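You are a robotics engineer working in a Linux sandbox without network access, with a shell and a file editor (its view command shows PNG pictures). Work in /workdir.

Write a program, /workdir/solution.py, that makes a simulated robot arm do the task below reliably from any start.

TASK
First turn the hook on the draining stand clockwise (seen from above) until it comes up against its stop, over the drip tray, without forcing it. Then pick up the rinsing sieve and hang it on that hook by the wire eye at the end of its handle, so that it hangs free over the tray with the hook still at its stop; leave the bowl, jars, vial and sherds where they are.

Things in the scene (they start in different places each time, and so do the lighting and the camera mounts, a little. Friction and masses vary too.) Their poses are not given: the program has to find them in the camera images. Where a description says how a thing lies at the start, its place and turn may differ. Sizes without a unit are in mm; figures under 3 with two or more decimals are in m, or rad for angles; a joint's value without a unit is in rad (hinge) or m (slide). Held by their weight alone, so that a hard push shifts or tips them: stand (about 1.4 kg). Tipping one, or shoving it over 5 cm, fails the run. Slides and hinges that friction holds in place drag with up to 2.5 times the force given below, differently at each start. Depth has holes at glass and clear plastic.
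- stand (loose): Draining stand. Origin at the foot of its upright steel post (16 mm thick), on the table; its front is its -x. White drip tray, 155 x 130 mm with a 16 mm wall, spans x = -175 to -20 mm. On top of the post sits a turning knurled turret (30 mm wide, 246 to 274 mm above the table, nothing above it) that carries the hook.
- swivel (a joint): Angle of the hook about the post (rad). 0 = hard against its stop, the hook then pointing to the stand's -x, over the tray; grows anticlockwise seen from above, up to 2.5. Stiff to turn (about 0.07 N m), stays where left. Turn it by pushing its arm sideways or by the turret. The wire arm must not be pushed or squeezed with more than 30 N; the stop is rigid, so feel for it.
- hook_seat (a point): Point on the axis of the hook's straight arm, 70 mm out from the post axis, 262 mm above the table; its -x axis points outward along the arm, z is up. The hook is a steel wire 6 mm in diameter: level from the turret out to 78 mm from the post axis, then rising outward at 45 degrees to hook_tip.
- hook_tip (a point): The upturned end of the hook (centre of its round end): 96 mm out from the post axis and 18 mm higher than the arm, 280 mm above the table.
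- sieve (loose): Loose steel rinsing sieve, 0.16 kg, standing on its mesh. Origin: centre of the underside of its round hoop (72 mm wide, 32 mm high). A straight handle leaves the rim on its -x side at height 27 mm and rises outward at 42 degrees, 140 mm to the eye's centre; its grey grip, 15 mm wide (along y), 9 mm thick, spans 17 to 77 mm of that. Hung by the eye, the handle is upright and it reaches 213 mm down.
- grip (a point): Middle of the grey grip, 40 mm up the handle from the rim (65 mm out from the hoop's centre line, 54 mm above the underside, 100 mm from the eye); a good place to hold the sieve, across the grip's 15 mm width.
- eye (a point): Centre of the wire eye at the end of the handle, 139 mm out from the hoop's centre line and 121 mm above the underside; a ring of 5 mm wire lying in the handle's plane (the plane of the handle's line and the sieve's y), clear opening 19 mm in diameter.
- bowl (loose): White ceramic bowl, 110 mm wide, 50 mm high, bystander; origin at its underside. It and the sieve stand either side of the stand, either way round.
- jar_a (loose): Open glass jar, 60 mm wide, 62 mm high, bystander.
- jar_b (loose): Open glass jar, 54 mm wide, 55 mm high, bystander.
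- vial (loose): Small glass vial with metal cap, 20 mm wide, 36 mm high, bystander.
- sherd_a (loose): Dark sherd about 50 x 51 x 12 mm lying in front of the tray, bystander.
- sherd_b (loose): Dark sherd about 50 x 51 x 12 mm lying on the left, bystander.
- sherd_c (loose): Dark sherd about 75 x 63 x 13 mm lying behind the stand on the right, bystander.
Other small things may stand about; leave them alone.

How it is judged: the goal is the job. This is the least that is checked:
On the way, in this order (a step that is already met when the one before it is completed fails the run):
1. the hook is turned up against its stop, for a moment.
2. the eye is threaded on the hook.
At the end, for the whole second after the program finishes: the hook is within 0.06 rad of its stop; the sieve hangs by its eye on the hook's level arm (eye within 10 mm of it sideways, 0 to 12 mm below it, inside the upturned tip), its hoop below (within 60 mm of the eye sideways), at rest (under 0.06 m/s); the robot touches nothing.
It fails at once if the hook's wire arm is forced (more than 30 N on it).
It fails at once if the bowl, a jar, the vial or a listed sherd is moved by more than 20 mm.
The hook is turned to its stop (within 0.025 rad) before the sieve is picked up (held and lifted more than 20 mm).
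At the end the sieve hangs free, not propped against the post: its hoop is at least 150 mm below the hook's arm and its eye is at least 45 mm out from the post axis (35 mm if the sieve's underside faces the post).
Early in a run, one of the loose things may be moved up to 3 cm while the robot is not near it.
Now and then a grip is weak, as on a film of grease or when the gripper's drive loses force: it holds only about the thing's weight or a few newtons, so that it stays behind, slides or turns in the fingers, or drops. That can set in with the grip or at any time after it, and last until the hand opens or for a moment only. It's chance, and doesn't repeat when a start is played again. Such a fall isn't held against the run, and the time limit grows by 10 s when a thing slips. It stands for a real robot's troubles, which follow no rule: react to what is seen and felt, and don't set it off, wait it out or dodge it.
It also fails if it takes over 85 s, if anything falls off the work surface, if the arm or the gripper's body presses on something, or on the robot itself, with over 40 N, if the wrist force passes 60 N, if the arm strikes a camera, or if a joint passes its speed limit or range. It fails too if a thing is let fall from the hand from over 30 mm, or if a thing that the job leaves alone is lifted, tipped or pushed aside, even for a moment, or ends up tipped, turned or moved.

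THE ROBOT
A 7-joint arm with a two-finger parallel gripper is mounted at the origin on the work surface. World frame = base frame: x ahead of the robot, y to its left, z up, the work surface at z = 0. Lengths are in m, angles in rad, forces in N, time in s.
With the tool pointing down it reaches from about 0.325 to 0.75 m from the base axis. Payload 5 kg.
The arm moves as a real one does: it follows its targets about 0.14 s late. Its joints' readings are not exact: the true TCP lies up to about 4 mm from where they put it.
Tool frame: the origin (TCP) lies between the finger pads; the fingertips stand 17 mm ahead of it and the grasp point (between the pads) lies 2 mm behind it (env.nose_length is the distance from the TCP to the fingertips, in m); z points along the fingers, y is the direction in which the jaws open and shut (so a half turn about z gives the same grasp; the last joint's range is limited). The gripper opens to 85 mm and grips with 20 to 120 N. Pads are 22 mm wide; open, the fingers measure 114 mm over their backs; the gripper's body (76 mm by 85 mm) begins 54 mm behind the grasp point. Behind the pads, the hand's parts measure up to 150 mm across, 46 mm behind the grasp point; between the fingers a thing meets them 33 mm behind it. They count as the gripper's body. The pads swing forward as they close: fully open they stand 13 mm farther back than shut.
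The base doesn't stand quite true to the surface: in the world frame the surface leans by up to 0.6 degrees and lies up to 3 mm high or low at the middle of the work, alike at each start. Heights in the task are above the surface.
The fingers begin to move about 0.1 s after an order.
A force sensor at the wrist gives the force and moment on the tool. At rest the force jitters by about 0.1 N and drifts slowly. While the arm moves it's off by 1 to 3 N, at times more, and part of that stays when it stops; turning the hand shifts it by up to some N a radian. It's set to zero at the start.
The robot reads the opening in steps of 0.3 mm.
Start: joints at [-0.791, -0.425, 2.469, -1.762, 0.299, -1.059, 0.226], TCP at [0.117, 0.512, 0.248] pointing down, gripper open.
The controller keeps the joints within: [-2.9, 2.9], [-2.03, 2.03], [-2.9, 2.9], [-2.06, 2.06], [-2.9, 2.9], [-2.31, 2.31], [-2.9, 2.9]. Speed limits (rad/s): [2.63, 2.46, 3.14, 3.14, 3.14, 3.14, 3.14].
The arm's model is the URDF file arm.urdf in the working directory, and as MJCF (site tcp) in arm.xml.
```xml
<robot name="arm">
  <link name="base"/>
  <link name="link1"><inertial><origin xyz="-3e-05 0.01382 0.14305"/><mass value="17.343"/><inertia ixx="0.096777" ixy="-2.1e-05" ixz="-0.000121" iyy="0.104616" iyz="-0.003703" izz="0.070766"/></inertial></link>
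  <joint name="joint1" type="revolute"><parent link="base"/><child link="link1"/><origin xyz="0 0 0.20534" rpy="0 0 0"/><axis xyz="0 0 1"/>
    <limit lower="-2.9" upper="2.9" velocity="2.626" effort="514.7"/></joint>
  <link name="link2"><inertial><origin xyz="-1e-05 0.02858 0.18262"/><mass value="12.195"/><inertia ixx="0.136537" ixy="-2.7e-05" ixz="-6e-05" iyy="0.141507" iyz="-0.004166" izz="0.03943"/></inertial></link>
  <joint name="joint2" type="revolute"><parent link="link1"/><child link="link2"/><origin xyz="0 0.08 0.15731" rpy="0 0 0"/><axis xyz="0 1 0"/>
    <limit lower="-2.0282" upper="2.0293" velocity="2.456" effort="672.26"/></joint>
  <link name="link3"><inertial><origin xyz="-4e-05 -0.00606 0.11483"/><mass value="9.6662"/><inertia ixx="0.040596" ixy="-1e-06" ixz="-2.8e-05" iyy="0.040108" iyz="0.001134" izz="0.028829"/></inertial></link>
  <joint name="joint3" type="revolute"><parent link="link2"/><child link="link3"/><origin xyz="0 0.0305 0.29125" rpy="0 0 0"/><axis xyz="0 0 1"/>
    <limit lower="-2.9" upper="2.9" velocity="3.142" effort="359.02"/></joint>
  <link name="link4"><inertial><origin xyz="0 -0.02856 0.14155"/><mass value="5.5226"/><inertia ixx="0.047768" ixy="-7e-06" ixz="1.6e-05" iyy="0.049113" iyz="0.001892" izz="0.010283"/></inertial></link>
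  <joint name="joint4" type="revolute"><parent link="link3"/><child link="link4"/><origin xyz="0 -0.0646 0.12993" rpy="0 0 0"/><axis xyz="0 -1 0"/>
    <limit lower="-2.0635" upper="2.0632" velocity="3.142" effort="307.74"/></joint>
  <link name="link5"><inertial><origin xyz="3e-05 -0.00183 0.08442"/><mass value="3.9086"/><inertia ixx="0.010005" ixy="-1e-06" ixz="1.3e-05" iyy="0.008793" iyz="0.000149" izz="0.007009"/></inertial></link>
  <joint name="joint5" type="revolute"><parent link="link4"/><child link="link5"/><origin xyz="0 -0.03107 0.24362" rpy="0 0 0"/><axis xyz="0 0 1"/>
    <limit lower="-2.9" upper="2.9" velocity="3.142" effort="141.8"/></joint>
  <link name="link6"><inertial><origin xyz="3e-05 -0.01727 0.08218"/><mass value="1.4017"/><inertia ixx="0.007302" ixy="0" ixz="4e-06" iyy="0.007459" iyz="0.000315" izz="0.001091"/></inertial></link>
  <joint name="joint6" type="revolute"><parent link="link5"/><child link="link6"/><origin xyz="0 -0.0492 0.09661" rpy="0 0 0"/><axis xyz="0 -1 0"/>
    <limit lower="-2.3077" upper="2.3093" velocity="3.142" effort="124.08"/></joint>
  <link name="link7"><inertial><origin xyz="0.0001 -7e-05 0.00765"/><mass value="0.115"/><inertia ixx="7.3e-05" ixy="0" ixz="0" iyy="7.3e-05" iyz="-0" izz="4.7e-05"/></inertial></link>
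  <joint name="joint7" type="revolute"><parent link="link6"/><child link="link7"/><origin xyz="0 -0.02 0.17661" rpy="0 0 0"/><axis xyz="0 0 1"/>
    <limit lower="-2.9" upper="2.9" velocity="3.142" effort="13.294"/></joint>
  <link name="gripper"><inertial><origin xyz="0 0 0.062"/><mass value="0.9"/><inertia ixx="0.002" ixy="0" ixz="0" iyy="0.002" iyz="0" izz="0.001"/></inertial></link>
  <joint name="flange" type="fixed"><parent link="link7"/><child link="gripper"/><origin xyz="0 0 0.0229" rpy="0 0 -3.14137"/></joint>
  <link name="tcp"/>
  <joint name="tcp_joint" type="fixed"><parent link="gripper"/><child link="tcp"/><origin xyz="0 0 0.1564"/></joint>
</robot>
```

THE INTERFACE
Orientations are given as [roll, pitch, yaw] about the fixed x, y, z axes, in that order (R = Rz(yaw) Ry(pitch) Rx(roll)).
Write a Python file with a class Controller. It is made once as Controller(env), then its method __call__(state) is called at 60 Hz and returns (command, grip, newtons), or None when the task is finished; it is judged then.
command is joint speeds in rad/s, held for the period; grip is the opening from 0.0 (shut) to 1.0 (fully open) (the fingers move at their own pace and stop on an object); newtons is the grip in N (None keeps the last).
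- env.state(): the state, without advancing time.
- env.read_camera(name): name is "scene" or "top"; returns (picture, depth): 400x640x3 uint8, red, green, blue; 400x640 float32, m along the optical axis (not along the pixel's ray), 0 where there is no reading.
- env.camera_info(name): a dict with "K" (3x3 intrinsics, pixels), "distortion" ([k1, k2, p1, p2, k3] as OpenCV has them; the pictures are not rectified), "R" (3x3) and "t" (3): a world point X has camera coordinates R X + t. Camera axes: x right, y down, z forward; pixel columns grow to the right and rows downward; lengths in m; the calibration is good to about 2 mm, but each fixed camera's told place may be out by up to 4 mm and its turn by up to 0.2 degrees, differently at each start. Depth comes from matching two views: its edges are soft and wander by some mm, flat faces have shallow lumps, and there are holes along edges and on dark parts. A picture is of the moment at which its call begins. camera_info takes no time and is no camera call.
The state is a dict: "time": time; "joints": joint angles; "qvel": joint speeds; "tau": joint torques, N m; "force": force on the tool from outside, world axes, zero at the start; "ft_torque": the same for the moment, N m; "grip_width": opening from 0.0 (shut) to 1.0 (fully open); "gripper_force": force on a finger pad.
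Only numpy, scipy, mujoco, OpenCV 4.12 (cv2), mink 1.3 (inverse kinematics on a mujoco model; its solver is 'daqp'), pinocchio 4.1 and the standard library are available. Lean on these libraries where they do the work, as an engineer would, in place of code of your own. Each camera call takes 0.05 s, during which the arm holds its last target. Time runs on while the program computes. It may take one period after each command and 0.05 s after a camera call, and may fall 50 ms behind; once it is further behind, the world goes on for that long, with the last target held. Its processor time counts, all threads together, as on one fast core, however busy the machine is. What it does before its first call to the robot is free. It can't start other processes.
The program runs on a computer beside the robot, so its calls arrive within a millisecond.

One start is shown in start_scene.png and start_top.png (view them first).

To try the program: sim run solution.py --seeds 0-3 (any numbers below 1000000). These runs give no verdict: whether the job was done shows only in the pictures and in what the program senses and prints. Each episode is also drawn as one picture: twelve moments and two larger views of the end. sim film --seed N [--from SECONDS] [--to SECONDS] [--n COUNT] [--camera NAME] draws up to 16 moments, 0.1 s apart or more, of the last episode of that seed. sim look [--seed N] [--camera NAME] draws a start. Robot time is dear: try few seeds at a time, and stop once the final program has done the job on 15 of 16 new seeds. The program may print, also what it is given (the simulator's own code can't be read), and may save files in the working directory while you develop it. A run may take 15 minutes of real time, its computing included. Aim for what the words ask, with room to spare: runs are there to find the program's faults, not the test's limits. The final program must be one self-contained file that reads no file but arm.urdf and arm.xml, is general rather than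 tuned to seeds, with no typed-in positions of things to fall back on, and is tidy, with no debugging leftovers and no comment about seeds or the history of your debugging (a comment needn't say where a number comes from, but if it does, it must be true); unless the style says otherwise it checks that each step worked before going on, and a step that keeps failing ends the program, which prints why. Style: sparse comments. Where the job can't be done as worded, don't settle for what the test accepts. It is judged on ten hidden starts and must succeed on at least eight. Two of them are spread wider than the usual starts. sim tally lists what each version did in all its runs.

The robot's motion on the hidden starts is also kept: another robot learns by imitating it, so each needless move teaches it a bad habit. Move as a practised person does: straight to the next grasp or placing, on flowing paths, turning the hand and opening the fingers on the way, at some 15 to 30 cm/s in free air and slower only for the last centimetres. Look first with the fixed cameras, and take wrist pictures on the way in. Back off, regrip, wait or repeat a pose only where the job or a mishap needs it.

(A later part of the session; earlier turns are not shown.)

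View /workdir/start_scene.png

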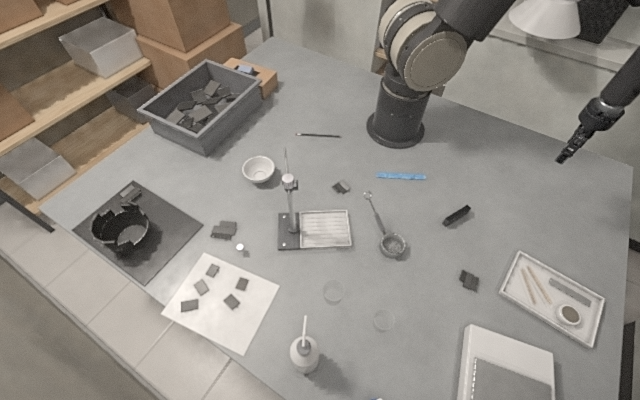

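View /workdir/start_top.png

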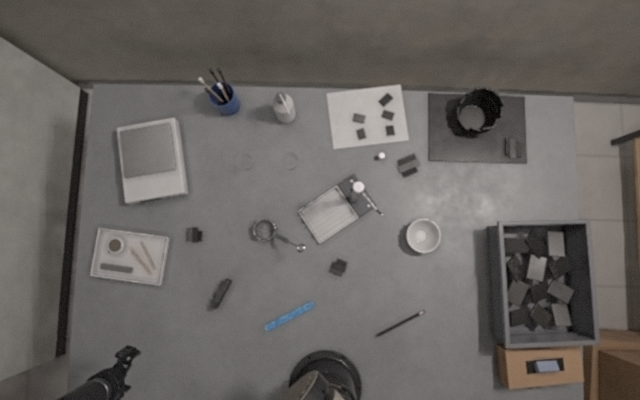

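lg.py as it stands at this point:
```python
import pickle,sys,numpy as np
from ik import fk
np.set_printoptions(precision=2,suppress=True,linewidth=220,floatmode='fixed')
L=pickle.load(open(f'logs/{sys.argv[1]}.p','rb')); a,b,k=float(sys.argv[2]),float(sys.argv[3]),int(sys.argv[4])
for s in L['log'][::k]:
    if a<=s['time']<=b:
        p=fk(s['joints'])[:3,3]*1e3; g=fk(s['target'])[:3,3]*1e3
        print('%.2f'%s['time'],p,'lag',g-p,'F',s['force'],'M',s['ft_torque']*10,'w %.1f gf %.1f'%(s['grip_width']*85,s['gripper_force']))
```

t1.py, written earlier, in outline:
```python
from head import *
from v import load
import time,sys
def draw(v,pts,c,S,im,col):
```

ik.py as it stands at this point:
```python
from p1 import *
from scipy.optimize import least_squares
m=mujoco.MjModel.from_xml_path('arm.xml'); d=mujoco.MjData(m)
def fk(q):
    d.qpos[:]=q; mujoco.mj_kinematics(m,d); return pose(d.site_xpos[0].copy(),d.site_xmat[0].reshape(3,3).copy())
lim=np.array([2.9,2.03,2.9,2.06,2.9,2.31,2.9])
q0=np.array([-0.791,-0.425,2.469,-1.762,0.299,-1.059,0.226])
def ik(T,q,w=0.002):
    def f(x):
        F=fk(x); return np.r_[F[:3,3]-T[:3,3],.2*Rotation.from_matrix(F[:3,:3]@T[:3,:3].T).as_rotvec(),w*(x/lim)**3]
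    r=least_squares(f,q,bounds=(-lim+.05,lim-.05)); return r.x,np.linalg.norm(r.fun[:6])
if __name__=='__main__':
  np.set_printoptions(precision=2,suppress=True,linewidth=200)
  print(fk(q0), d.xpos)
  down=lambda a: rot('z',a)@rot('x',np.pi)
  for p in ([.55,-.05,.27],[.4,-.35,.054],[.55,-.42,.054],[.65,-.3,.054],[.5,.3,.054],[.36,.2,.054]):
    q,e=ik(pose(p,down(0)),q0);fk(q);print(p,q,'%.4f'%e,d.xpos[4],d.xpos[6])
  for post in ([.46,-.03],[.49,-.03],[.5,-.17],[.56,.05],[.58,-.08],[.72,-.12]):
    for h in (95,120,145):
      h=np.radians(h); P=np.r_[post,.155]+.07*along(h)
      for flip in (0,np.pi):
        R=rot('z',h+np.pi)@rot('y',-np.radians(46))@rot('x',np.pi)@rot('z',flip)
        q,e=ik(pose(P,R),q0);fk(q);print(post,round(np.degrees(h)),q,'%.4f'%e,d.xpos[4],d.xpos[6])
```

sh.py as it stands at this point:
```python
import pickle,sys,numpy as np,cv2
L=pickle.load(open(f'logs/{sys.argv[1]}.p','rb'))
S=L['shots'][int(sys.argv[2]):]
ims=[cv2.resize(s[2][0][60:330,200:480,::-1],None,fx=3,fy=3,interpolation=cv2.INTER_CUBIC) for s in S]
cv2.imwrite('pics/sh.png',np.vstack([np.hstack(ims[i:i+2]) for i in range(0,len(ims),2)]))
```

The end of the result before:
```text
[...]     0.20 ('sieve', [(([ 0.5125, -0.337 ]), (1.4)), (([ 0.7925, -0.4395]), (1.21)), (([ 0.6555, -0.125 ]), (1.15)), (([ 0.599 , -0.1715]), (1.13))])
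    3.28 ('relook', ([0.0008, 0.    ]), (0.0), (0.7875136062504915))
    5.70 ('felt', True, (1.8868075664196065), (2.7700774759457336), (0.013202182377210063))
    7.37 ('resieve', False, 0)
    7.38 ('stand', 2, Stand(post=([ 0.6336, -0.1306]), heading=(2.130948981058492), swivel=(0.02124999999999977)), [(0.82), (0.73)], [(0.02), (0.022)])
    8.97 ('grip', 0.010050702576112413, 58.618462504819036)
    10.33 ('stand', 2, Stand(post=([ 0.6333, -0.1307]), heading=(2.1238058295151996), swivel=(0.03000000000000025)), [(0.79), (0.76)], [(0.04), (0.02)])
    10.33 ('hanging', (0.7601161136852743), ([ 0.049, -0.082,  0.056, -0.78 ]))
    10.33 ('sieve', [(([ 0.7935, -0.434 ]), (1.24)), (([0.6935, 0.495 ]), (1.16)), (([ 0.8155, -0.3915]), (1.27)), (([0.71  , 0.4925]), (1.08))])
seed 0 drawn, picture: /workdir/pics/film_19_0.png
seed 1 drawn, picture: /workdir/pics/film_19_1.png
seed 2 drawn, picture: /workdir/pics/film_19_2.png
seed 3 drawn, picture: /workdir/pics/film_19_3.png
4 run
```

```bash
cd /workdir; python3 lg.py L66669 3.9 5.7 3;  python3 lg.py L66669 9.5 11 2
cat > ov.py <<'E'
from head import *
from t1 import tile
import pickle,sys
from ik import fk
rows=[]
for n in sys.argv[1:]:
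    L=pickle.load(open(f'logs/{n}.p','rb')); r=[]
    for k,(st,held,off,sh) in list(L['note'].items())[:2]:
        st=Stand(**st)
        for (name,state,(rgb,dep)),s in zip(L['shots'][k-2:k],sh):
            c=Camera(name,L['info'][name]); c.shift=s; v=View(c,rgb,dep,fk(state['joints']))
            r.append(tile(v,st.point(.07,.27),[st.wire()[::2],ring([*st.post,TURRET_Z],TURRET_R,12),apply(v.tool@held,EYE_WIRE[::2])+off],64,7))
    rows.append(np.hstack(r+[0*r[0]]*(4-len(r))))
cv2.imwrite('pics/ov.png',np.vstack(rows))
E
python3 ov.py L95854 L54266 L66669; python3 sh.py L89711 3
```

View /workdir/pics/ov.png

View /workdir/pics/sh.png

```text
3.90 [ 490.74 -196.03  327.11] lag [  1.41   0.49 -19.22] F [-1.19 -0.71  0.70] M [-0.13 -0.37 -0.17] w 0.0 gf 0.0
3.95 [ 491.45 -196.15  320.80] lag [  0.49   0.55 -19.14] F [-0.29 -0.60  0.47] M [-0.06 -0.15 -0.24] w 0.0 gf 0.0
4.00 [ 491.54 -195.97  314.72] lag [  0.22   0.32 -18.62] F [-0.62  0.16 -0.18] M [ 0.08 -0.17 -0.19] w 0.0 gf 0.0
4.05 [ 491.46 -195.78  309.09] lag [  0.16   0.07 -18.48] F [ 0.10 -1.62 -0.81] M [ 0.05 -0.05 -0.24] w 0.0 gf 0.0
4.10 [ 491.46 -195.63  303.73] lag [  0.07  -0.10 -18.62] F [-1.25 -1.35 -0.04] M [ 0.14 -0.02 -0.27] w 0.0 gf 0.0
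4.15 [ 491.61 -195.53  298.36] lag [ -0.22  -0.10 -18.74] F [-2.25 -0.61  0.46] M [ 0.09 -0.08 -0.24] w 0.0 gf 0.0
4.20 [ 491.80 -195.48  292.76] lag [ -0.93   0.34 -18.56] F [-1.59 -0.66  0.52] M [ 0.16 -0.04 -0.33] w 0.0 gf 0.0
4.25 [ 491.81 -195.47  286.91] lag [ -2.10   1.48 -17.34] F [-0.87 -0.68  0.22] M [ 0.12 -0.12 -0.33] w 0.0 gf 0.0
4.30 [ 491.47 -195.41  280.85] lag [ -3.43   3.20 -13.97] F [-0.42 -0.77 -0.15] M [-0.07 -0.31 -0.12] w 0.0 gf 0.0
4.35 [ 490.50 -195.08  274.90] lag [-4.72  5.45 -8.85] F [-1.56 -1.01 -0.80] M [-0.11 -0.19 -0.19] w 0.0 gf 0.0
4.40 [ 488.78 -194.23  269.77] lag [-6.00  8.39 -3.78] F [-1.84 -1.28 -0.96] M [-0.16 -0.23 -0.14] w 0.0 gf 0.0
4.45 [ 486.54 -192.60  266.15] lag [-6.84 11.27 -0.16] F [-1.06 -0.64 -0.63] M [-0.19 -0.35 -0.26] w 0.0 gf 0.0
4.50 [ 484.02 -190.02  264.22] lag [-7.07 13.45  1.77] F [-2.02 -0.36  0.48] M [-0.21 -0.24 -0.18] w 0.0 gf 0.0
4.55 [ 481.38 -186.47  263.71] lag [-6.81 14.86  2.29] F [-1.25 -0.98 -0.79] M [-0.32 -0.06 -0.16] w 0.0 gf 0.0
4.60 [ 478.88 -182.04  264.32] lag [-6.30 15.55  1.68] F [-1.14 -1.27  0.13] M [-0.03 -0.16 -0.16] w 0.0 gf 0.0
4.65 [ 476.84 -177.14  265.61] lag [-5.85 15.90  0.39] F [-0.13 -4.65 -0.74] M [-5.54 -1.92 -0.27] w -0.0 gf 1.5
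4.70 [ 475.11 -171.76  267.03] lag [-5.30 15.89 -1.03] F [-0.43 -4.87  0.22] M [-6.09 -1.87 -0.45] w -0.0 gf 1.4
4.75 [ 473.61 -166.15  268.14] lag [-4.57 15.71 -2.15] F [ 0.31 -4.26 -0.48] M [-6.05 -2.21 -0.48] w -0.0 gf 1.4
4.80 [ 472.34 -160.57  268.81] lag [-3.65 15.63 -2.82] F [ 0.61 -3.75 -0.65] M [-6.37 -2.85 -0.52] w -0.0 gf 1.5
4.85 [ 471.31 -155.08  269.08] lag [-2.54 15.62 -3.08] F [ 0.69 -3.69 -0.25] M [-6.19 -3.46 -0.58] w -0.0 gf 1.6
4.90 [ 470.56 -149.60  268.99] lag [-1.29 15.62 -3.00] F [ 0.28 -4.76  1.14] M [-6.31 -3.29 -0.52] w -0.0 gf 1.7
4.95 [ 470.12 -144.16  268.58] lag [ 0.06 15.60 -2.59] F [-0.07 -4.45  1.59] M [-6.40 -2.93 -0.57] w -0.0 gf 1.8
5.00 [ 470.02 -138.78  267.97] lag [ 1.50 15.54 -1.98] F [-1.12 -4.70  0.55] M [-6.17 -1.93 -0.56] w -0.0 gf 1.8
5.05 [ 470.32 -133.44  267.41] lag [ 2.93 15.42 -1.42] F [-1.37 -4.42  1.51] M [-6.33 -1.54 -0.39] w -0.0 gf 1.7
5.10 [ 471.06 -128.17  266.95] lag [ 4.32 15.21 -0.95] F [-0.28 -5.03  0.14] M [-6.08 -0.67 -0.49] w -0.0 gf 1.5
5.15 [ 472.24 -123.00  266.57] lag [ 5.66 14.92 -0.58] F [-1.78 -4.99  0.97] M [-5.91 -0.56 -0.40] w -0.0 gf 1.5
5.20 [ 473.58 -118.03  266.07] lag [ 7.20 14.63 -0.07] F [-1.36 -3.95 -0.33] M [-5.83  0.18 -0.47] w -0.0 gf 1.4
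5.25 [ 475.57 -113.47  265.91] lag [ 8.43 14.50  0.09] F [-1.23 -3.98  0.45] M [-6.11  0.57 -0.51] w -0.0 gf 1.4
5.30 [ 478.09 -108.66  265.92] lag [ 9.21 13.60  0.07] F [-2.35 -4.15 -1.26] M [-6.38  1.32 -0.40] w -0.0 gf 1.4
5.35 [ 481.08 -103.68  265.88] lag [ 9.11 11.64  0.12] F [-2.23 -3.86 -0.98] M [-6.09  1.73 -0.51] w -0.0 gf 1.4
5.40 [484.28 -99.19 265.79] lag [8.28 9.38 0.21] F [-2.84 -2.84 -0.40] M [-5.87  1.96 -0.43] w -0.0 gf 1.4
5.45 [487.42 -95.27 265.63] lag [-2.10 -2.56  0.12] F [-2.58 -4.05 -0.26] M [-5.12  2.17 -0.48] w -0.0 gf 1.3
5.50 [489.37 -92.73 265.05] lag [-4.67 -5.28  0.72] F [-2.01 -1.71  1.19] M [-2.62  1.47 -0.17] w -0.0 gf 1.1
5.55 [488.35 -93.18 264.37] lag [-5.79 -5.44  1.79] F [-1.24 -0.28 -0.15] M [ 0.48 -0.26 -0.25] w -0.0 gf 0.0
5.60 [486.34 -95.06 264.14] lag [-7.01 -4.46  3.60] F [-1.35  0.20  0.13] M [ 0.36 -0.11 -0.27] w 0.0 gf 0.0
5.65 [484.10 -97.42 264.39] lag [-7.56 -2.83  6.68] F [-1.22 -0.63 -0.75] M [ 0.04 -0.27 -0.32] w 0.0 gf 0.0
5.70 [481.42 -99.30 265.23] lag [-6.59 -1.37 11.34] F [-0.95 -0.89 -0.33] M [ 0.16  0.06 -0.13] w 0.0 gf 0.0
9.52 [490.31 -92.92 343.76] lag [-8.79 -8.92 -8.49] F [-2.11 -2.70 -0.43] M [-0.42  0.42 -0.32] w 0.0 gf 0.0
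9.55 [487.44 -96.52 343.29] lag [ -6.29  -5.75 -10.76] F [-0.71 -1.61 -0.46] M [-0.31  0.31 -0.21] w 0.0 gf 0.0
9.58 [485.19 -99.33 342.32] lag [ -4.13  -3.03 -13.33] F [-1.05 -2.40 -0.19] M [-0.42  0.41 -0.23] w 0.0 gf 0.0
9.62 [ 483.60 -101.32  340.79] lag [ -2.57  -1.06 -16.21] F [-1.99 -2.09 -0.06] M [-0.54  0.43 -0.21] w 0.0 gf 0.0
9.65 [ 482.60 -102.51  338.68] lag [ -1.65   0.10 -19.33] F [-0.87 -2.48  0.97] M [-0.40  0.37 -0.14] w 0.0 gf 0.0
9.68 [ 482.08 -103.12  335.88] lag [ -1.26   0.65 -22.10] F [-0.80 -2.01  0.42] M [-0.17  0.26 -0.17] w 0.0 gf 0.0
9.72 [ 481.89 -103.31  332.28] lag [ -1.21   0.77 -23.74] F [-0.46 -1.80  1.23] M [-0.32  0.10 -0.20] w 0.0 gf 0.0
9.75 [ 481.85 -103.21  327.84] lag [ -1.32   0.59 -23.84] F [-0.55 -1.89  0.23] M [-0.13 -0.02 -0.20] w 0.0 gf 0.0
9.78 [ 481.76 -102.96  322.71] lag [ -1.34   0.28 -22.67] F [-1.92 -1.90  0.11] M [ 0.05 -0.20 -0.13] w 0.0 gf 0.0
9.82 [ 481.50 -102.69  317.21] lag [ -1.20  -0.06 -20.88] F [-1.41 -1.97 -1.38] M [ 0.15 -0.05 -0.24] w 0.0 gf 0.0
9.85 [ 481.13 -102.44  311.69] lag [ -0.92  -0.35 -19.02] F [-1.01 -0.68 -0.27] M [ 0.23 -0.05 -0.36] w 0.0 gf 0.0
9.88 [ 480.74 -102.25  306.38] lag [ -0.61  -0.59 -17.38] F [-1.24 -0.73 -0.86] M [ 0.08 -0.06 -0.22] w 0.0 gf 0.0
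9.92 [ 480.42 -102.10  301.44] lag [ -0.34  -0.77 -16.10] F [-1.87 -1.71 -0.16] M [ 0.04 -0.14 -0.19] w 0.0 gf 0.0
9.95 [ 480.23 -102.00  296.88] lag [ -0.15  -0.85 -15.21] F [-1.43 -1.47 -0.55] M [ 0.12 -0.04 -0.26] w 0.0 gf 0.0
9.98 [ 480.16 -101.96  292.72] lag [ -0.00  -0.78 -14.71] F [-1.81 -0.81  0.38] M [ 0.10 -0.04 -0.17] w 0.0 gf 0.0
10.02 [ 480.15 -101.99  288.89] lag [  0.20  -0.47 -14.51] F [-1.85 -0.21  0.72] M [ 0.21 -0.07 -0.22] w 0.0 gf 0.0
10.05 [ 480.17 -102.07  285.35] lag [  0.55   0.13 -14.29] F [-1.13 -0.82  0.91] M [ 0.06 -0.15 -0.15] w 0.0 gf 0.0
10.08 [ 480.23 -102.18  282.02] lag [  1.08   1.03 -13.56] F [-1.38 -1.15  0.16] M [-0.01 -0.08 -0.23] w 0.0 gf 0.0
10.12 [ 480.35 -102.25  278.86] lag [  1.76   2.14 -11.98] F [-1.23 -1.70 -0.61] M [ 0.09  0.00 -0.27] w 0.0 gf 0.0
10.15 [ 480.53 -102.22  275.86] lag [ 2.63  3.45 -9.68] F [-1.53 -1.09 -0.51] M [-0.16 -0.08 -0.36] w 0.0 gf 0.0
10.18 [ 480.78 -102.00  273.11] lag [ 3.85  5.04 -7.10] F [-2.01 -1.91 -0.45] M [-0.23 -0.03 -0.14] w 0.0 gf 0.0
10.22 [ 481.15 -101.53  270.74] lag [ 5.38  6.75 -4.74] F [-1.55 -1.49 -0.15] M [-0.16  0.10 -0.12] w 0.0 gf 0.0
10.25 [ 481.73 -100.73  268.86] lag [ 6.81  8.11 -2.87] F [-1.56 -2.29 -0.36] M [-0.14  0.15 -0.29] w 0.0 gf 0.0
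10.28 [482.49 -99.62 267.49] lag [ 7.88  8.82 -1.49] F [-1.36 -1.28 -0.50] M [-0.16  0.09 -0.15] w 0.0 gf 0.0
10.32 [483.45 -98.27 266.59] lag [ 8.53  8.95 -0.59] F [-1.40 -1.40 -1.07] M [-0.17  0.23 -0.24] w 0.0 gf 0.0
10.35 [485.02 -96.65 266.14] lag [ 8.35  8.55 -0.14] F [-1.88 -1.39 -0.43] M [-0.14  0.34 -0.12] w 0.0 gf 0.0
10.38 [487.19 -94.72 265.98] lag [7.37 7.63 0.02] F [-2.02 -0.69  0.20] M [-0.10  0.25 -0.14] w 0.0 gf 0.0
10.42 [489.52 -92.57 265.95] lag [6.08 6.31 0.05] F [-3.49 -3.77  0.42] M [-4.88  2.70 -0.37] w -0.0 gf 1.3
10.45 [491.49 -90.43 265.95] lag [5.00 4.86 0.05] F [-2.53 -3.20 -0.62] M [-4.69  2.38 -0.46] w -0.0 gf 1.2
10.48 [493.03 -88.64 265.97] lag [4.22 3.64 0.02] F [-3.03 -3.14 -0.78] M [-4.31  2.54 -0.37] w -0.0 gf 1.2
10.52 [494.32 -87.25 266.02] lag [ 3.60  2.74 -0.02] F [-2.28 -2.75 -0.94] M [-4.28  2.66 -0.31] w -0.0 gf 1.2
10.55 [495.41 -86.23 266.07] lag [ 3.11  2.14 -0.08] F [-2.47 -2.60 -0.96] M [-3.99  2.86 -0.28] w -0.0 gf 1.1
10.58 [496.33 -85.50 266.15] lag [ 2.79  1.83 -0.15] F [-2.36 -3.19 -0.98] M [-3.80  2.91 -0.21] w -0.0 gf 1.1
10.62 [497.11 -84.95 266.23] lag [ 2.62  1.70 -0.24] F [-2.62 -2.85 -1.17] M [-3.67  3.09 -0.37] w -0.0 gf 1.1
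10.65 [497.78 -84.50 266.31] lag [ 2.56  1.65 -0.31] F [-2.50 -2.76 -1.34] M [-3.70  3.08 -0.34] w -0.0 gf 1.1
10.68 [498.41 -84.09 266.37] lag [-0.31 -0.20 -0.03] F [-2.90 -2.64 -1.34] M [-3.68  3.16 -0.32] w -0.0 gf 1.1
10.72 [499.00 -83.70 266.41] lag [-1.03 -0.63 -0.07] F [-2.33 -2.26 -0.72] M [-3.68  2.84 -0.23] w -0.0 gf 1.1
10.75 [499.32 -83.46 266.31] lag [-1.87 -1.01  0.06] F [-1.98 -2.69 -0.21] M [-3.91  2.36 -0.27] w -0.0 gf 1.1
10.78 [499.28 -83.47 266.24] lag [-3.07 -1.35  0.30] F [-2.28 -2.37  0.51] M [-2.86  1.94 -0.33] w -0.0 gf 0.8
10.82 [499.09 -83.56 266.20] lag [-4.82 -1.80  0.92] F [-0.83 -1.11  0.22] M [ 0.17 -0.25 -0.29] w -0.0 gf 0.0
10.85 [498.53 -83.82 266.11] lag [-6.46 -2.14  2.23] F [-0.97 -1.06  0.24] M [ 0.31 -0.47 -0.36] w -0.0 gf 0.0
10.88 [497.61 -84.32 265.97] lag [-7.51 -2.16  4.36] F [-1.43 -1.23  0.18] M [ 0.14 -0.37 -0.28] w 0.0 gf 0.0
10.92 [496.28 -84.95 265.91] lag [-7.70 -1.91  7.32] F [-0.97 -0.96  0.49] M [ 0.17 -0.43 -0.16] w 0.0 gf 0.0
10.95 [494.51 -85.62 266.14] lag [-6.93 -1.48 10.76] F [-1.05 -1.28 -0.17] M [ 0.11 -0.18 -0.17] w 0.0 gf 0.0
10.98 [492.77 -86.23 266.93] lag [-5.70 -0.99 13.77] F [-1.03 -0.76 -0.79] M [-0.00  0.09 -0.07] w 0.0 gf 0.0
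```

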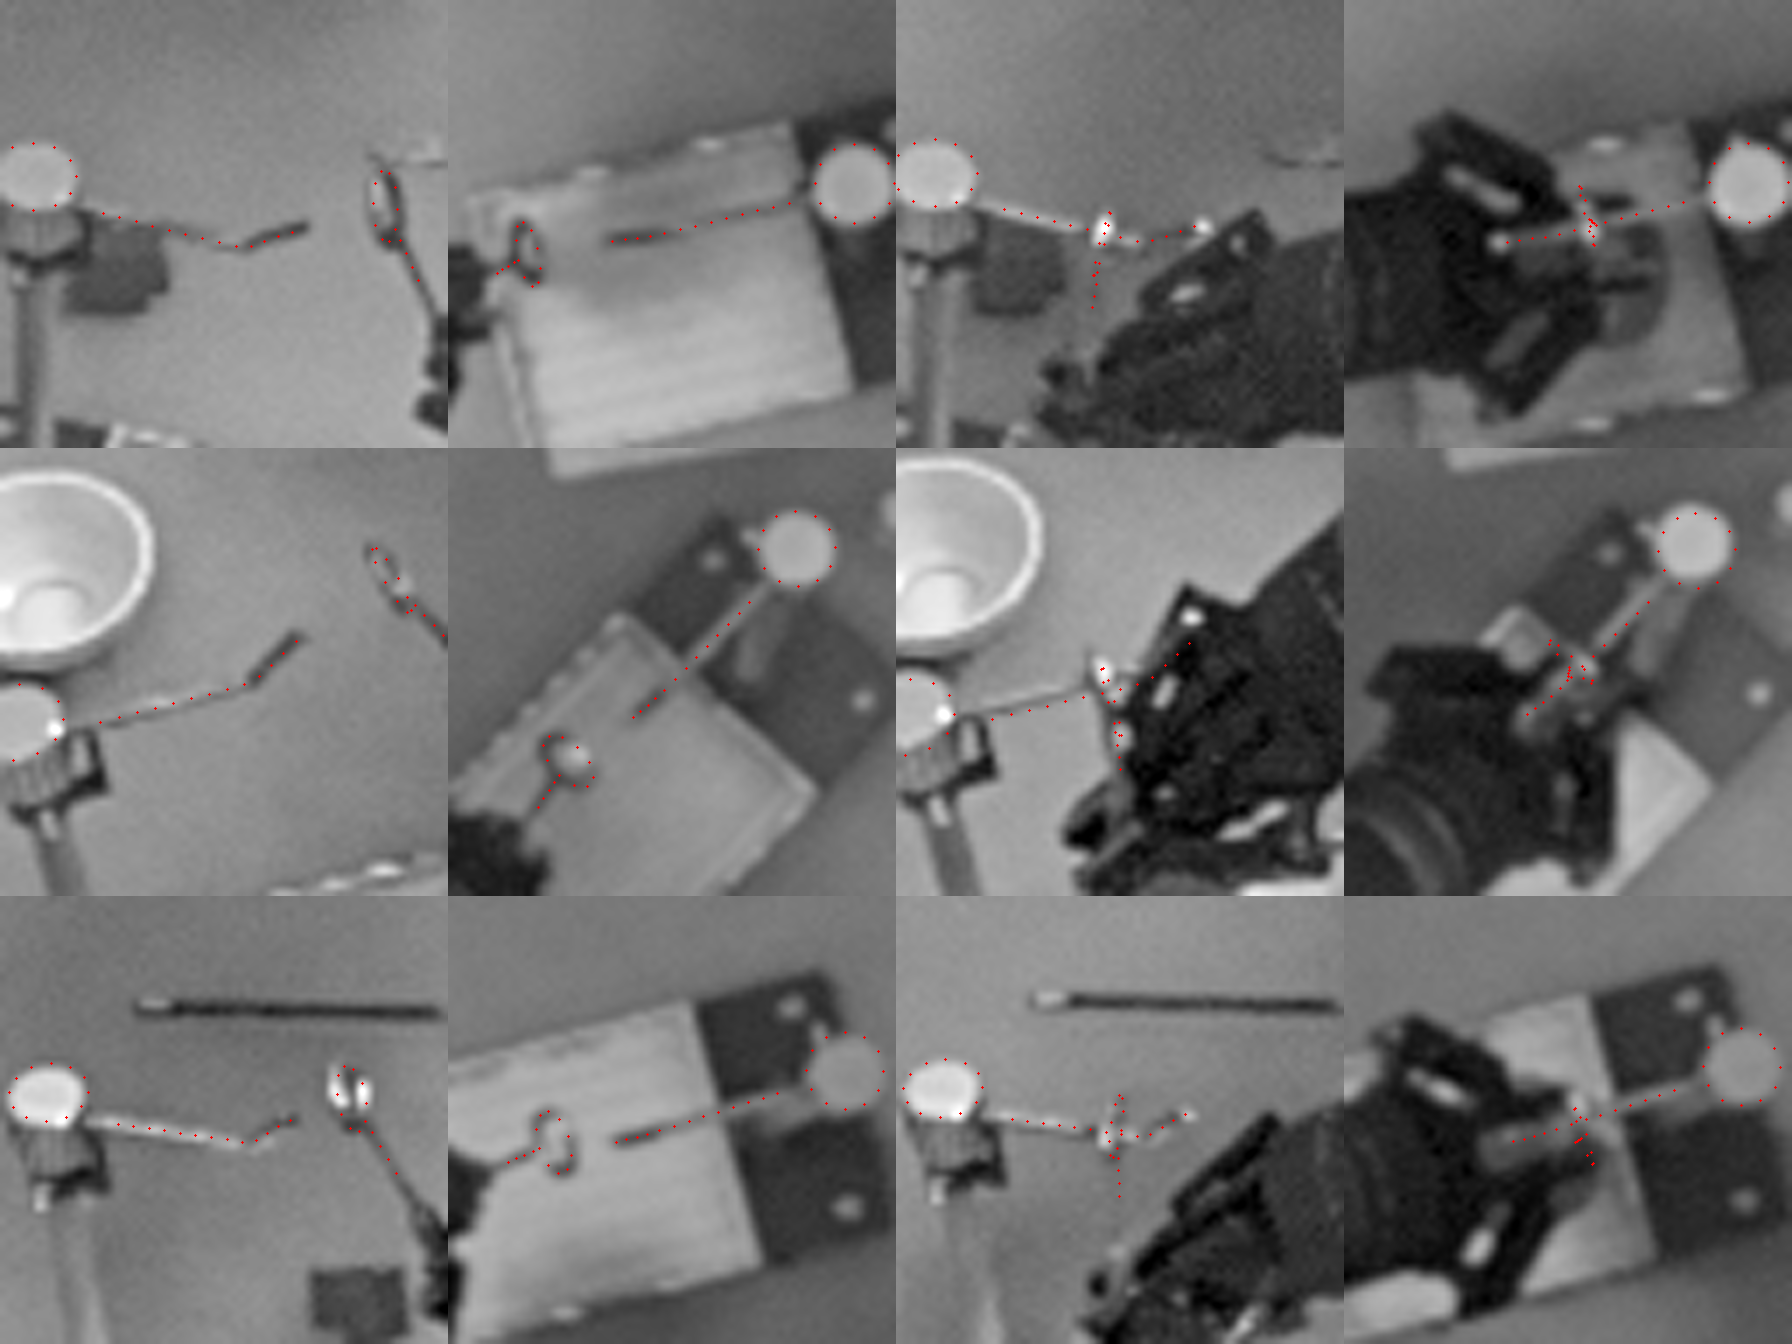

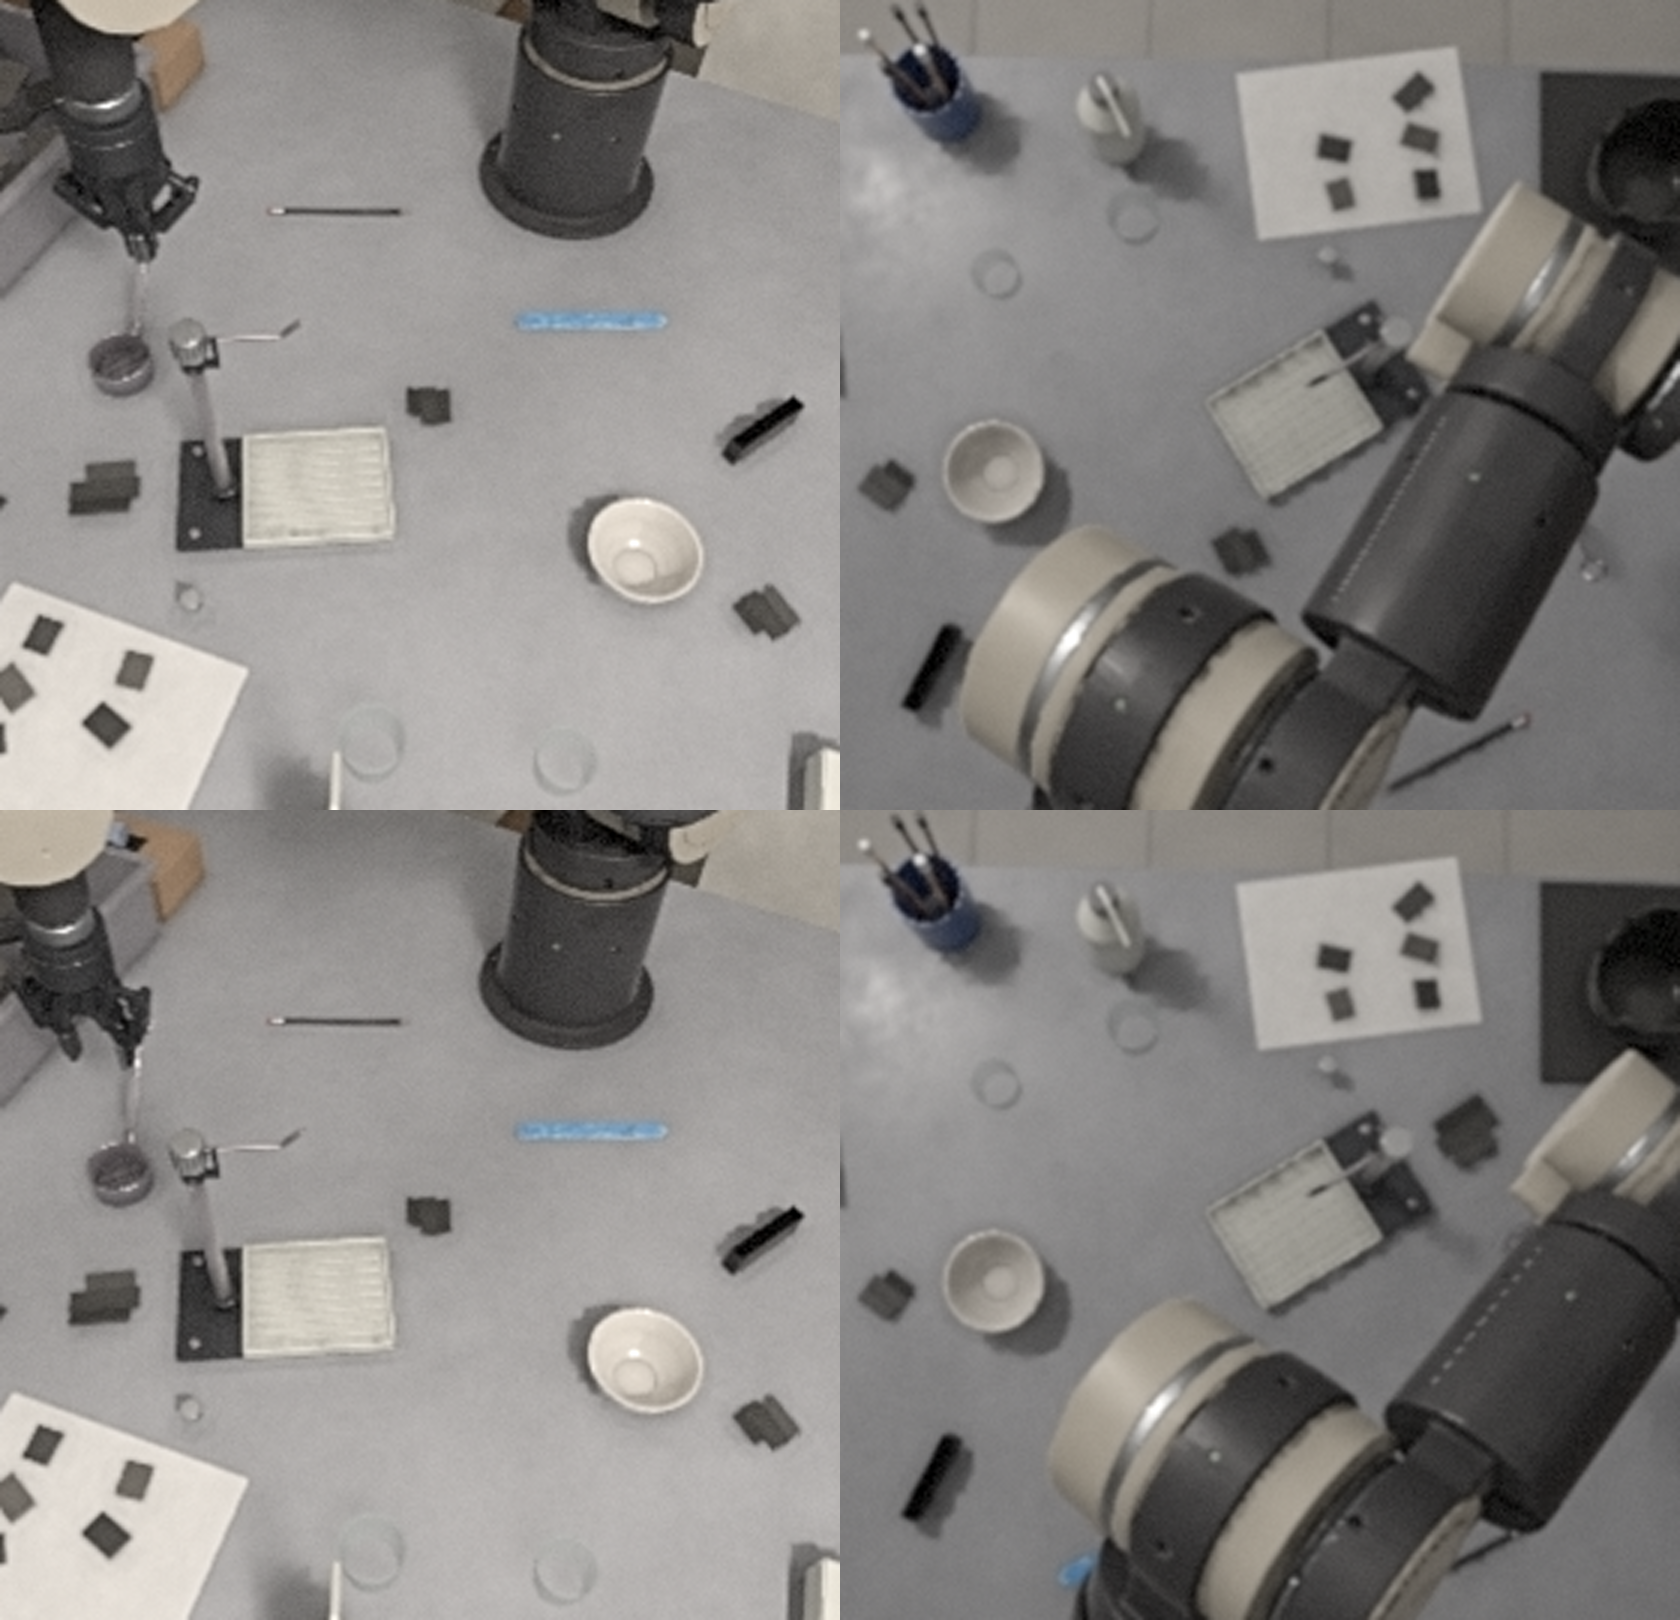

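```bash
cd /workdir; python3 lg.py L89711 5.0 6.0 3 | cut -c1-120;  python3 lg.py L54266 13.2 14.9 4
cat > ey.py <<'E'
from head import *
import pickle,sys
from ik import fk
np.set_printoptions(precision=1,suppress=True,linewidth=200)
L=pickle.load(open(f'logs/{sys.argv[1]}.p','rb')); k,(st,held,off,sh)=list(L['note'].items())[0]; st=Stand(**st)
t0=L['shots'][k-1][1]['time']; R0=fk(L['shots'][k-1][1]['joints'])[:3,:3]; held=moved(held,R0.T@off/2)
for s in L['log'][::6]:
    if t0<s['time']<t0+3.3:
        e=[(apply(fk(q)@held,EYE)+off/2-st.point(0,ARM_Z))@rot('z',st.azimuth)*1e3 for q in (s['joints'],s['target'])]
        print('%.2f'%s['time'],*e,s['ft_torque']*100,s['grip_width'])
E
python3 ey.py L54266
```

```text
5.00 [ 566.98 -105.65  266.85] lag [ 5.14 12.08 -0.88] F [-0.16 -3.71  0.31] M [-4.71  0.68 -0.20] w -0.0 gf 1.1
5.05 [ 568.69 -101.14  266.24] lag [ 4.88  9.90 -0.26] F [ 0.17 -3.93  0.12] M [-4.82  0.64 -0.29] w -0.0 gf 1.1
5.10 [570.51 -96.93 265.64] lag [4.25 7.45 0.34] F [-0.17 -3.87  0.43] M [-4.26  0.79 -0.19] w -0.0 gf 1.0
5.15 [572.17 -93.66 265.08] lag [3.55 5.52 0.89] F [ 0.09 -2.84  0.57] M [-3.91  0.94 -0.14] w -0.0 gf 1.0
5.20 [573.56 -91.21 264.68] lag [2.95 4.10 1.29] F [-0.36 -3.04  0.13] M [-3.79  1.09 -0.08] w -0.0 gf 0.9
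5.25 [574.67 -89.53 264.55] lag [2.55 3.31 1.43] F [-0.08 -3.31  0.06] M [-3.63  1.10 -0.22] w -0.0 gf 0.9
5.30 [575.56 -88.49 264.70] lag [2.37 3.10 1.28] F [-0.21 -2.76 -1.40] M [-3.70  1.35 -0.17] w -0.0 gf 0.9
5.35 [576.29 -87.75 265.03] lag [2.36 3.19 0.95] F [-0.31 -2.14 -1.43] M [-2.77  2.17 -0.05] w -0.0 gf 0.9
5.40 [576.99 -87.09 265.44] lag [2.39 3.35 0.53] F [-0.89 -2.16 -1.14] M [-2.65  2.41  0.01] w -0.0 gf 0.9
5.45 [577.76 -86.38 265.84] lag [2.36 3.45 0.13] F [-0.67 -2.34 -0.95] M [-2.60  2.50 -0.01] w -0.0 gf 0.9
5.50 [578.59 -85.55 266.15] lag [ 2.29  3.43 -0.18] F [-0.97 -2.69 -1.53] M [-3.25  2.21 -0.06] w -0.0 gf 0.9
5.55 [579.41 -84.62 266.32] lag [ 2.22  3.30 -0.35] F [-0.15 -3.08 -1.49] M [-3.64  1.96 -0.18] w -0.0 gf 0.9
5.60 [580.23 -83.65 266.34] lag [ 2.17  3.12 -0.38] F [-0.42 -3.04 -0.55] M [-3.96  1.67 -0.19] w -0.0 gf 0.9
5.65 [581.01 -82.69 266.27] lag [ 2.15  2.94 -0.30] F [-0.12 -2.93  0.24] M [-3.94  1.54 -0.24] w -0.0 gf 0.9
5.70 [581.71 -81.87 266.17] lag [-0.22 -0.25  0.03] F [-1.96 -4.34  1.86] M [-7.12  3.55 -0.33] w -0.0 gf 1.9
5.75 [582.30 -81.14 266.00] lag [-1.09 -1.16  0.20] F [-1.56 -3.56  2.79] M [-5.57  4.08 -0.16] w -0.0 gf 1.9
5.80 [582.34 -81.00 265.73] lag [-2.50 -2.18  0.66] F [-2.59 -3.48  2.64] M [-4.54  5.59 -0.06] w -0.0 gf 2.0
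5.85 [581.95 -81.28 265.63] lag [-4.76 -3.59  1.82] F [-2.51 -2.78  2.31] M [-3.76  5.46 -0.02] w -0.0 gf 1.9
5.90 [580.82 -81.95 265.38] lag [-6.33 -4.62  4.76] F [-0.16 -0.47 -0.14] M [-0.23  0.01 -0.03] w -0.0 gf 0.1
5.95 [579.25 -82.90 265.24] lag [-6.60 -4.82  9.60] F [ 1.00 -0.57 -0.50] M [-0.01 -0.36 -0.06] w 0.0 gf 0.0
6.00 [576.92 -84.45 266.19] lag [-5.11 -3.78 15.60] F [-0.68 -0.94 -1.42] M [-0.18  0.05 -0.14] w 0.0 gf 0.0
13.22 [593.65 -16.47 179.85] lag [ 5.42 -5.19 -6.16] F [-6.42  3.50 -3.07] M [ 2.83  2.74 -0.89] w 14.0 gf 58.4
13.29 [596.21 -18.99 176.84] lag [ 5.69 -5.55 -5.46] F [-6.98  4.65 -3.48] M [ 2.99  2.81 -0.80] w 14.0 gf 58.4
13.36 [598.89 -21.49 174.08] lag [ 5.89 -6.06 -4.76] F [-7.11  4.02 -3.59] M [ 3.23  3.07 -0.62] w 14.0 gf 58.4
13.43 [601.64 -24.13 171.65] lag [ 6.09 -6.54 -4.15] F [-7.25  3.43 -4.29] M [ 3.33  3.16 -0.66] w 14.0 gf 58.4
13.49 [604.47 -26.88 169.49] lag [ 6.29 -6.99 -3.51] F [-8.45  3.54 -3.83] M [ 3.57  3.40 -0.66] w 14.0 gf 58.4
13.56 [607.37 -29.76 167.56] lag [ 6.50 -7.36 -2.77] F [-7.66  3.63 -3.12] M [ 3.75  3.45 -0.83] w 14.0 gf 58.4
13.62 [610.36 -32.80 165.90] lag [ 6.70 -7.60 -1.97] F [-7.06  3.80 -3.90] M [ 3.92  3.61 -0.76] w 14.0 gf 58.4
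13.69 [613.44 -35.97 164.57] lag [ 6.85 -7.73 -1.32] F [-7.06  3.45 -4.86] M [ 4.21  3.92 -0.67] w 14.0 gf 58.4
13.76 [616.58 -39.20 163.56] lag [ 6.87 -7.72 -0.78] F [-7.04  3.82 -3.86] M [ 4.22  4.09 -0.80] w 14.0 gf 58.4
13.82 [619.72 -42.39 162.72] lag [ 6.63 -7.41 -0.21] F [-6.63  3.72 -5.66] M [ 4.64  4.09 -0.74] w 14.0 gf 58.4
13.89 [622.73 -45.51 161.91] lag [ 6.19 -6.77  0.51] F [-7.21  3.02 -4.82] M [ 4.68  4.22 -0.67] w 14.0 gf 58.4
13.96 [625.46 -48.47 161.10] lag [ 5.69 -5.88  1.35] F [-7.91  4.83 -4.33] M [ 4.84  4.36 -0.75] w 14.0 gf 58.4
14.03 [627.89 -51.15 160.41] lag [ 5.13 -4.88  2.15] F [-7.59  3.53 -5.21] M [ 5.01  4.56 -0.75] w 14.0 gf 58.5
14.09 [630.07 -53.48 160.03] lag [ 4.49 -3.88  2.69] F [-7.95  4.31 -3.38] M [ 4.24  3.71 -1.04] w 14.0 gf 58.6
14.16 [631.97 -55.44 160.06] lag [ 3.68 -2.83  2.78] F [-7.68  4.55 -3.26] M [ 4.46  3.98 -1.13] w 14.0 gf 58.6
14.22 [633.57 -56.97 160.48] lag [ 2.78 -1.88  2.47] F [-7.81  3.88 -4.12] M [ 5.39  4.89 -0.67] w 14.0 gf 58.5
14.29 [634.89 -58.00 161.13] lag [ 1.90 -1.20  1.88] F [-7.58  4.48 -4.58] M [ 5.45  4.89 -0.76] w 14.0 gf 58.5
14.36 [635.94 -58.61 161.93] lag [ 0.94 -0.66  1.09] F [-8.00  3.91 -4.75] M [ 5.38  4.92 -0.94] w 14.0 gf 58.5
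14.43 [636.66 -58.92 162.70] lag [ 0.21 -0.35  0.32] F [-7.37  3.95 -5.19] M [ 5.27  4.82 -0.56] w 14.0 gf 58.5
14.54 [637.20 -59.00 163.51] lag [-0.33 -0.27 -0.49] F [-7.59  4.28 -4.91] M [ 5.29  5.10 -0.60] w 14.0 gf 58.5
14.66 [637.32 -59.01 163.71] lag [-0.45 -0.26 -0.69] F [-7.63  4.17 -5.27] M [ 5.53  5.07 -0.64] w 14.0 gf 58.5
14.72 [637.33 -59.06 163.78] lag [-0.46 -0.21 -0.76] F [-7.71  4.14 -3.34] M [ 3.73  3.43 -0.71] w 15.5 gf 0.0
14.79 [637.43 -59.08 163.94] lag [-0.56 -0.20 -0.92] F [-7.48  3.93 -3.03] M [ 3.85  3.13 -0.88] w 24.7 gf 0.0
14.86 [637.41 -59.08 163.91] lag [-0.54 -0.19 -0.89] F [-7.59  4.14 -2.89] M [ 3.78  3.30 -0.76] w 34.7 gf 0.0
12.06 [126.5  -4.1  39.2] [126.2  -4.   38.9] [24.9 23.7 -8. ] 0.16482435597189696
12.16 [126.5  -4.4  39.2] [124.9  -3.7  38.2] [23.4 25.4 -7.8] 0.16482435597189696
12.26 [126.3  -5.   39. ] [122.3  -3.2  37. ] [26.  23.6 -7.4] 0.16482435597189696
12.36 [124.6  -4.9  38.1] [118.4  -2.5  35. ] [25.2 24.7 -6.3] 0.16482435597189696
12.46 [121.   -4.   36.4] [113.3  -1.5  32.2] [24.6 24.7 -8.7] 0.16482435597189696
12.56 [116.   -2.5  33.7] [107.7  -0.5  28.7] [24.9 24.5 -9.1] 0.16482435597189696
12.66 [110.2  -1.   30.3] [103.2  -0.1  25.2] [23.2 23.7 -8.7] 0.16482435597189696
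12.76 [104.8   0.3  26.6] [99.4 -0.1 21.4] [22.8 24.8 -6.5] 0.16482435597189696
12.86 [100.5   0.6  23.1] [95.3 -0.1 17.2] [23.5 23.3 -7. ] 0.16482435597189696
12.96 [96.5 -0.2 19.8] [91.5 -0.1 13.2] [21.8 25.3 -8.1] 0.16482435597189696
13.06 [93.  -1.2 15.7] [88.3 -0.1  9.5] [28.7 22.9 -6.5] 0.16482435597189696
13.16 [89.1 -0.1 11.5] [85.4 -0.   6.1] [25.8 26.7 -7. ] 0.16482435597189696
13.26 [86.   0.2  7.7] [82.9  0.   3.4] [29.8 28.6 -7. ] 0.16482435597189696
13.36 [83.5  0.   4.4] [80.3  0.1  1.1] [32.3 30.7 -6.2] 0.16482435597189696
13.46 [81.1 -0.1  1.9] [77.8  0.3 -0.6] [33.4 32.7 -6.6] 0.16482435597189696
13.56 [78.9 -0.2 -0.2] [75.3  0.5 -1.8] [37.5 34.5 -8.3] 0.16482435597189696
13.66 [76.5 -0.2 -1.7] [72.9  0.6 -2.4] [39.5 39.1 -7.7] 0.16482435597189696
13.76 [74.1 -0.1 -2.7] [70.4  0.6 -2.8] [42.2 40.9 -8. ] 0.16482435597189696
13.86 [71.8 -0.1 -3.4] [68.2  0.6 -3. ] [46.2 41.1 -7.9] 0.16482435597189696
13.96 [69.6 -0.1 -4.4] [66.5  0.5 -2.9] [48.4 43.6 -7.5] 0.16482435597189696
14.06 [67.8 -0.1 -5.2] [65.3  0.3 -2.8] [47.7 44.4 -8.8] 0.16482435597189696
14.16 [66.3 -0.  -5.3] [64.5  0.1 -2.6] [ 44.6  39.8 -11.3] 0.16482435597189696
14.26 [65.1  0.  -4.7] [64.1  0.  -2.5] [53.9 48.4 -7. ] 0.16482435597189696
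14.36 [64.4 -0.1 -3.6] [64.  -0.  -2.5] [53.8 49.2 -9.4] 0.16482435597189696
14.46 [64.  -0.2 -2.5] [64.  -0.  -2.5] [54.1 50.6 -7. ] 0.16482435597189696
14.66 [63.8 -0.3 -1.8] [64.  -0.  -2.5] [55.3 50.7 -6.4] 0.16482435597189696
14.76 [63.8 -0.3 -1.6] [64.  -0.  -2.5] [38.3 33.3 -7.9] 0.23290398126463702
14.86 [63.8 -0.3 -1.6] [64.  -0.  -2.5] [37.8 33.  -7.6] 0.40847775175644024
14.96 [63.9 -0.3 -1.9] [64.9 -0.1 -1.6] [36.2 32.5 -6.1] 0.5768852459016394
15.06 [64.2 -0.2 -2. ] [70.5 -0.5  3.8] [38.9 31.2 -6.5] 0.5876346604215457
15.16 [66.9  1.  -0. ] [80.9 -1.5 15.6] [38.4 34.7 -7.2] 0.5876346604215457
```

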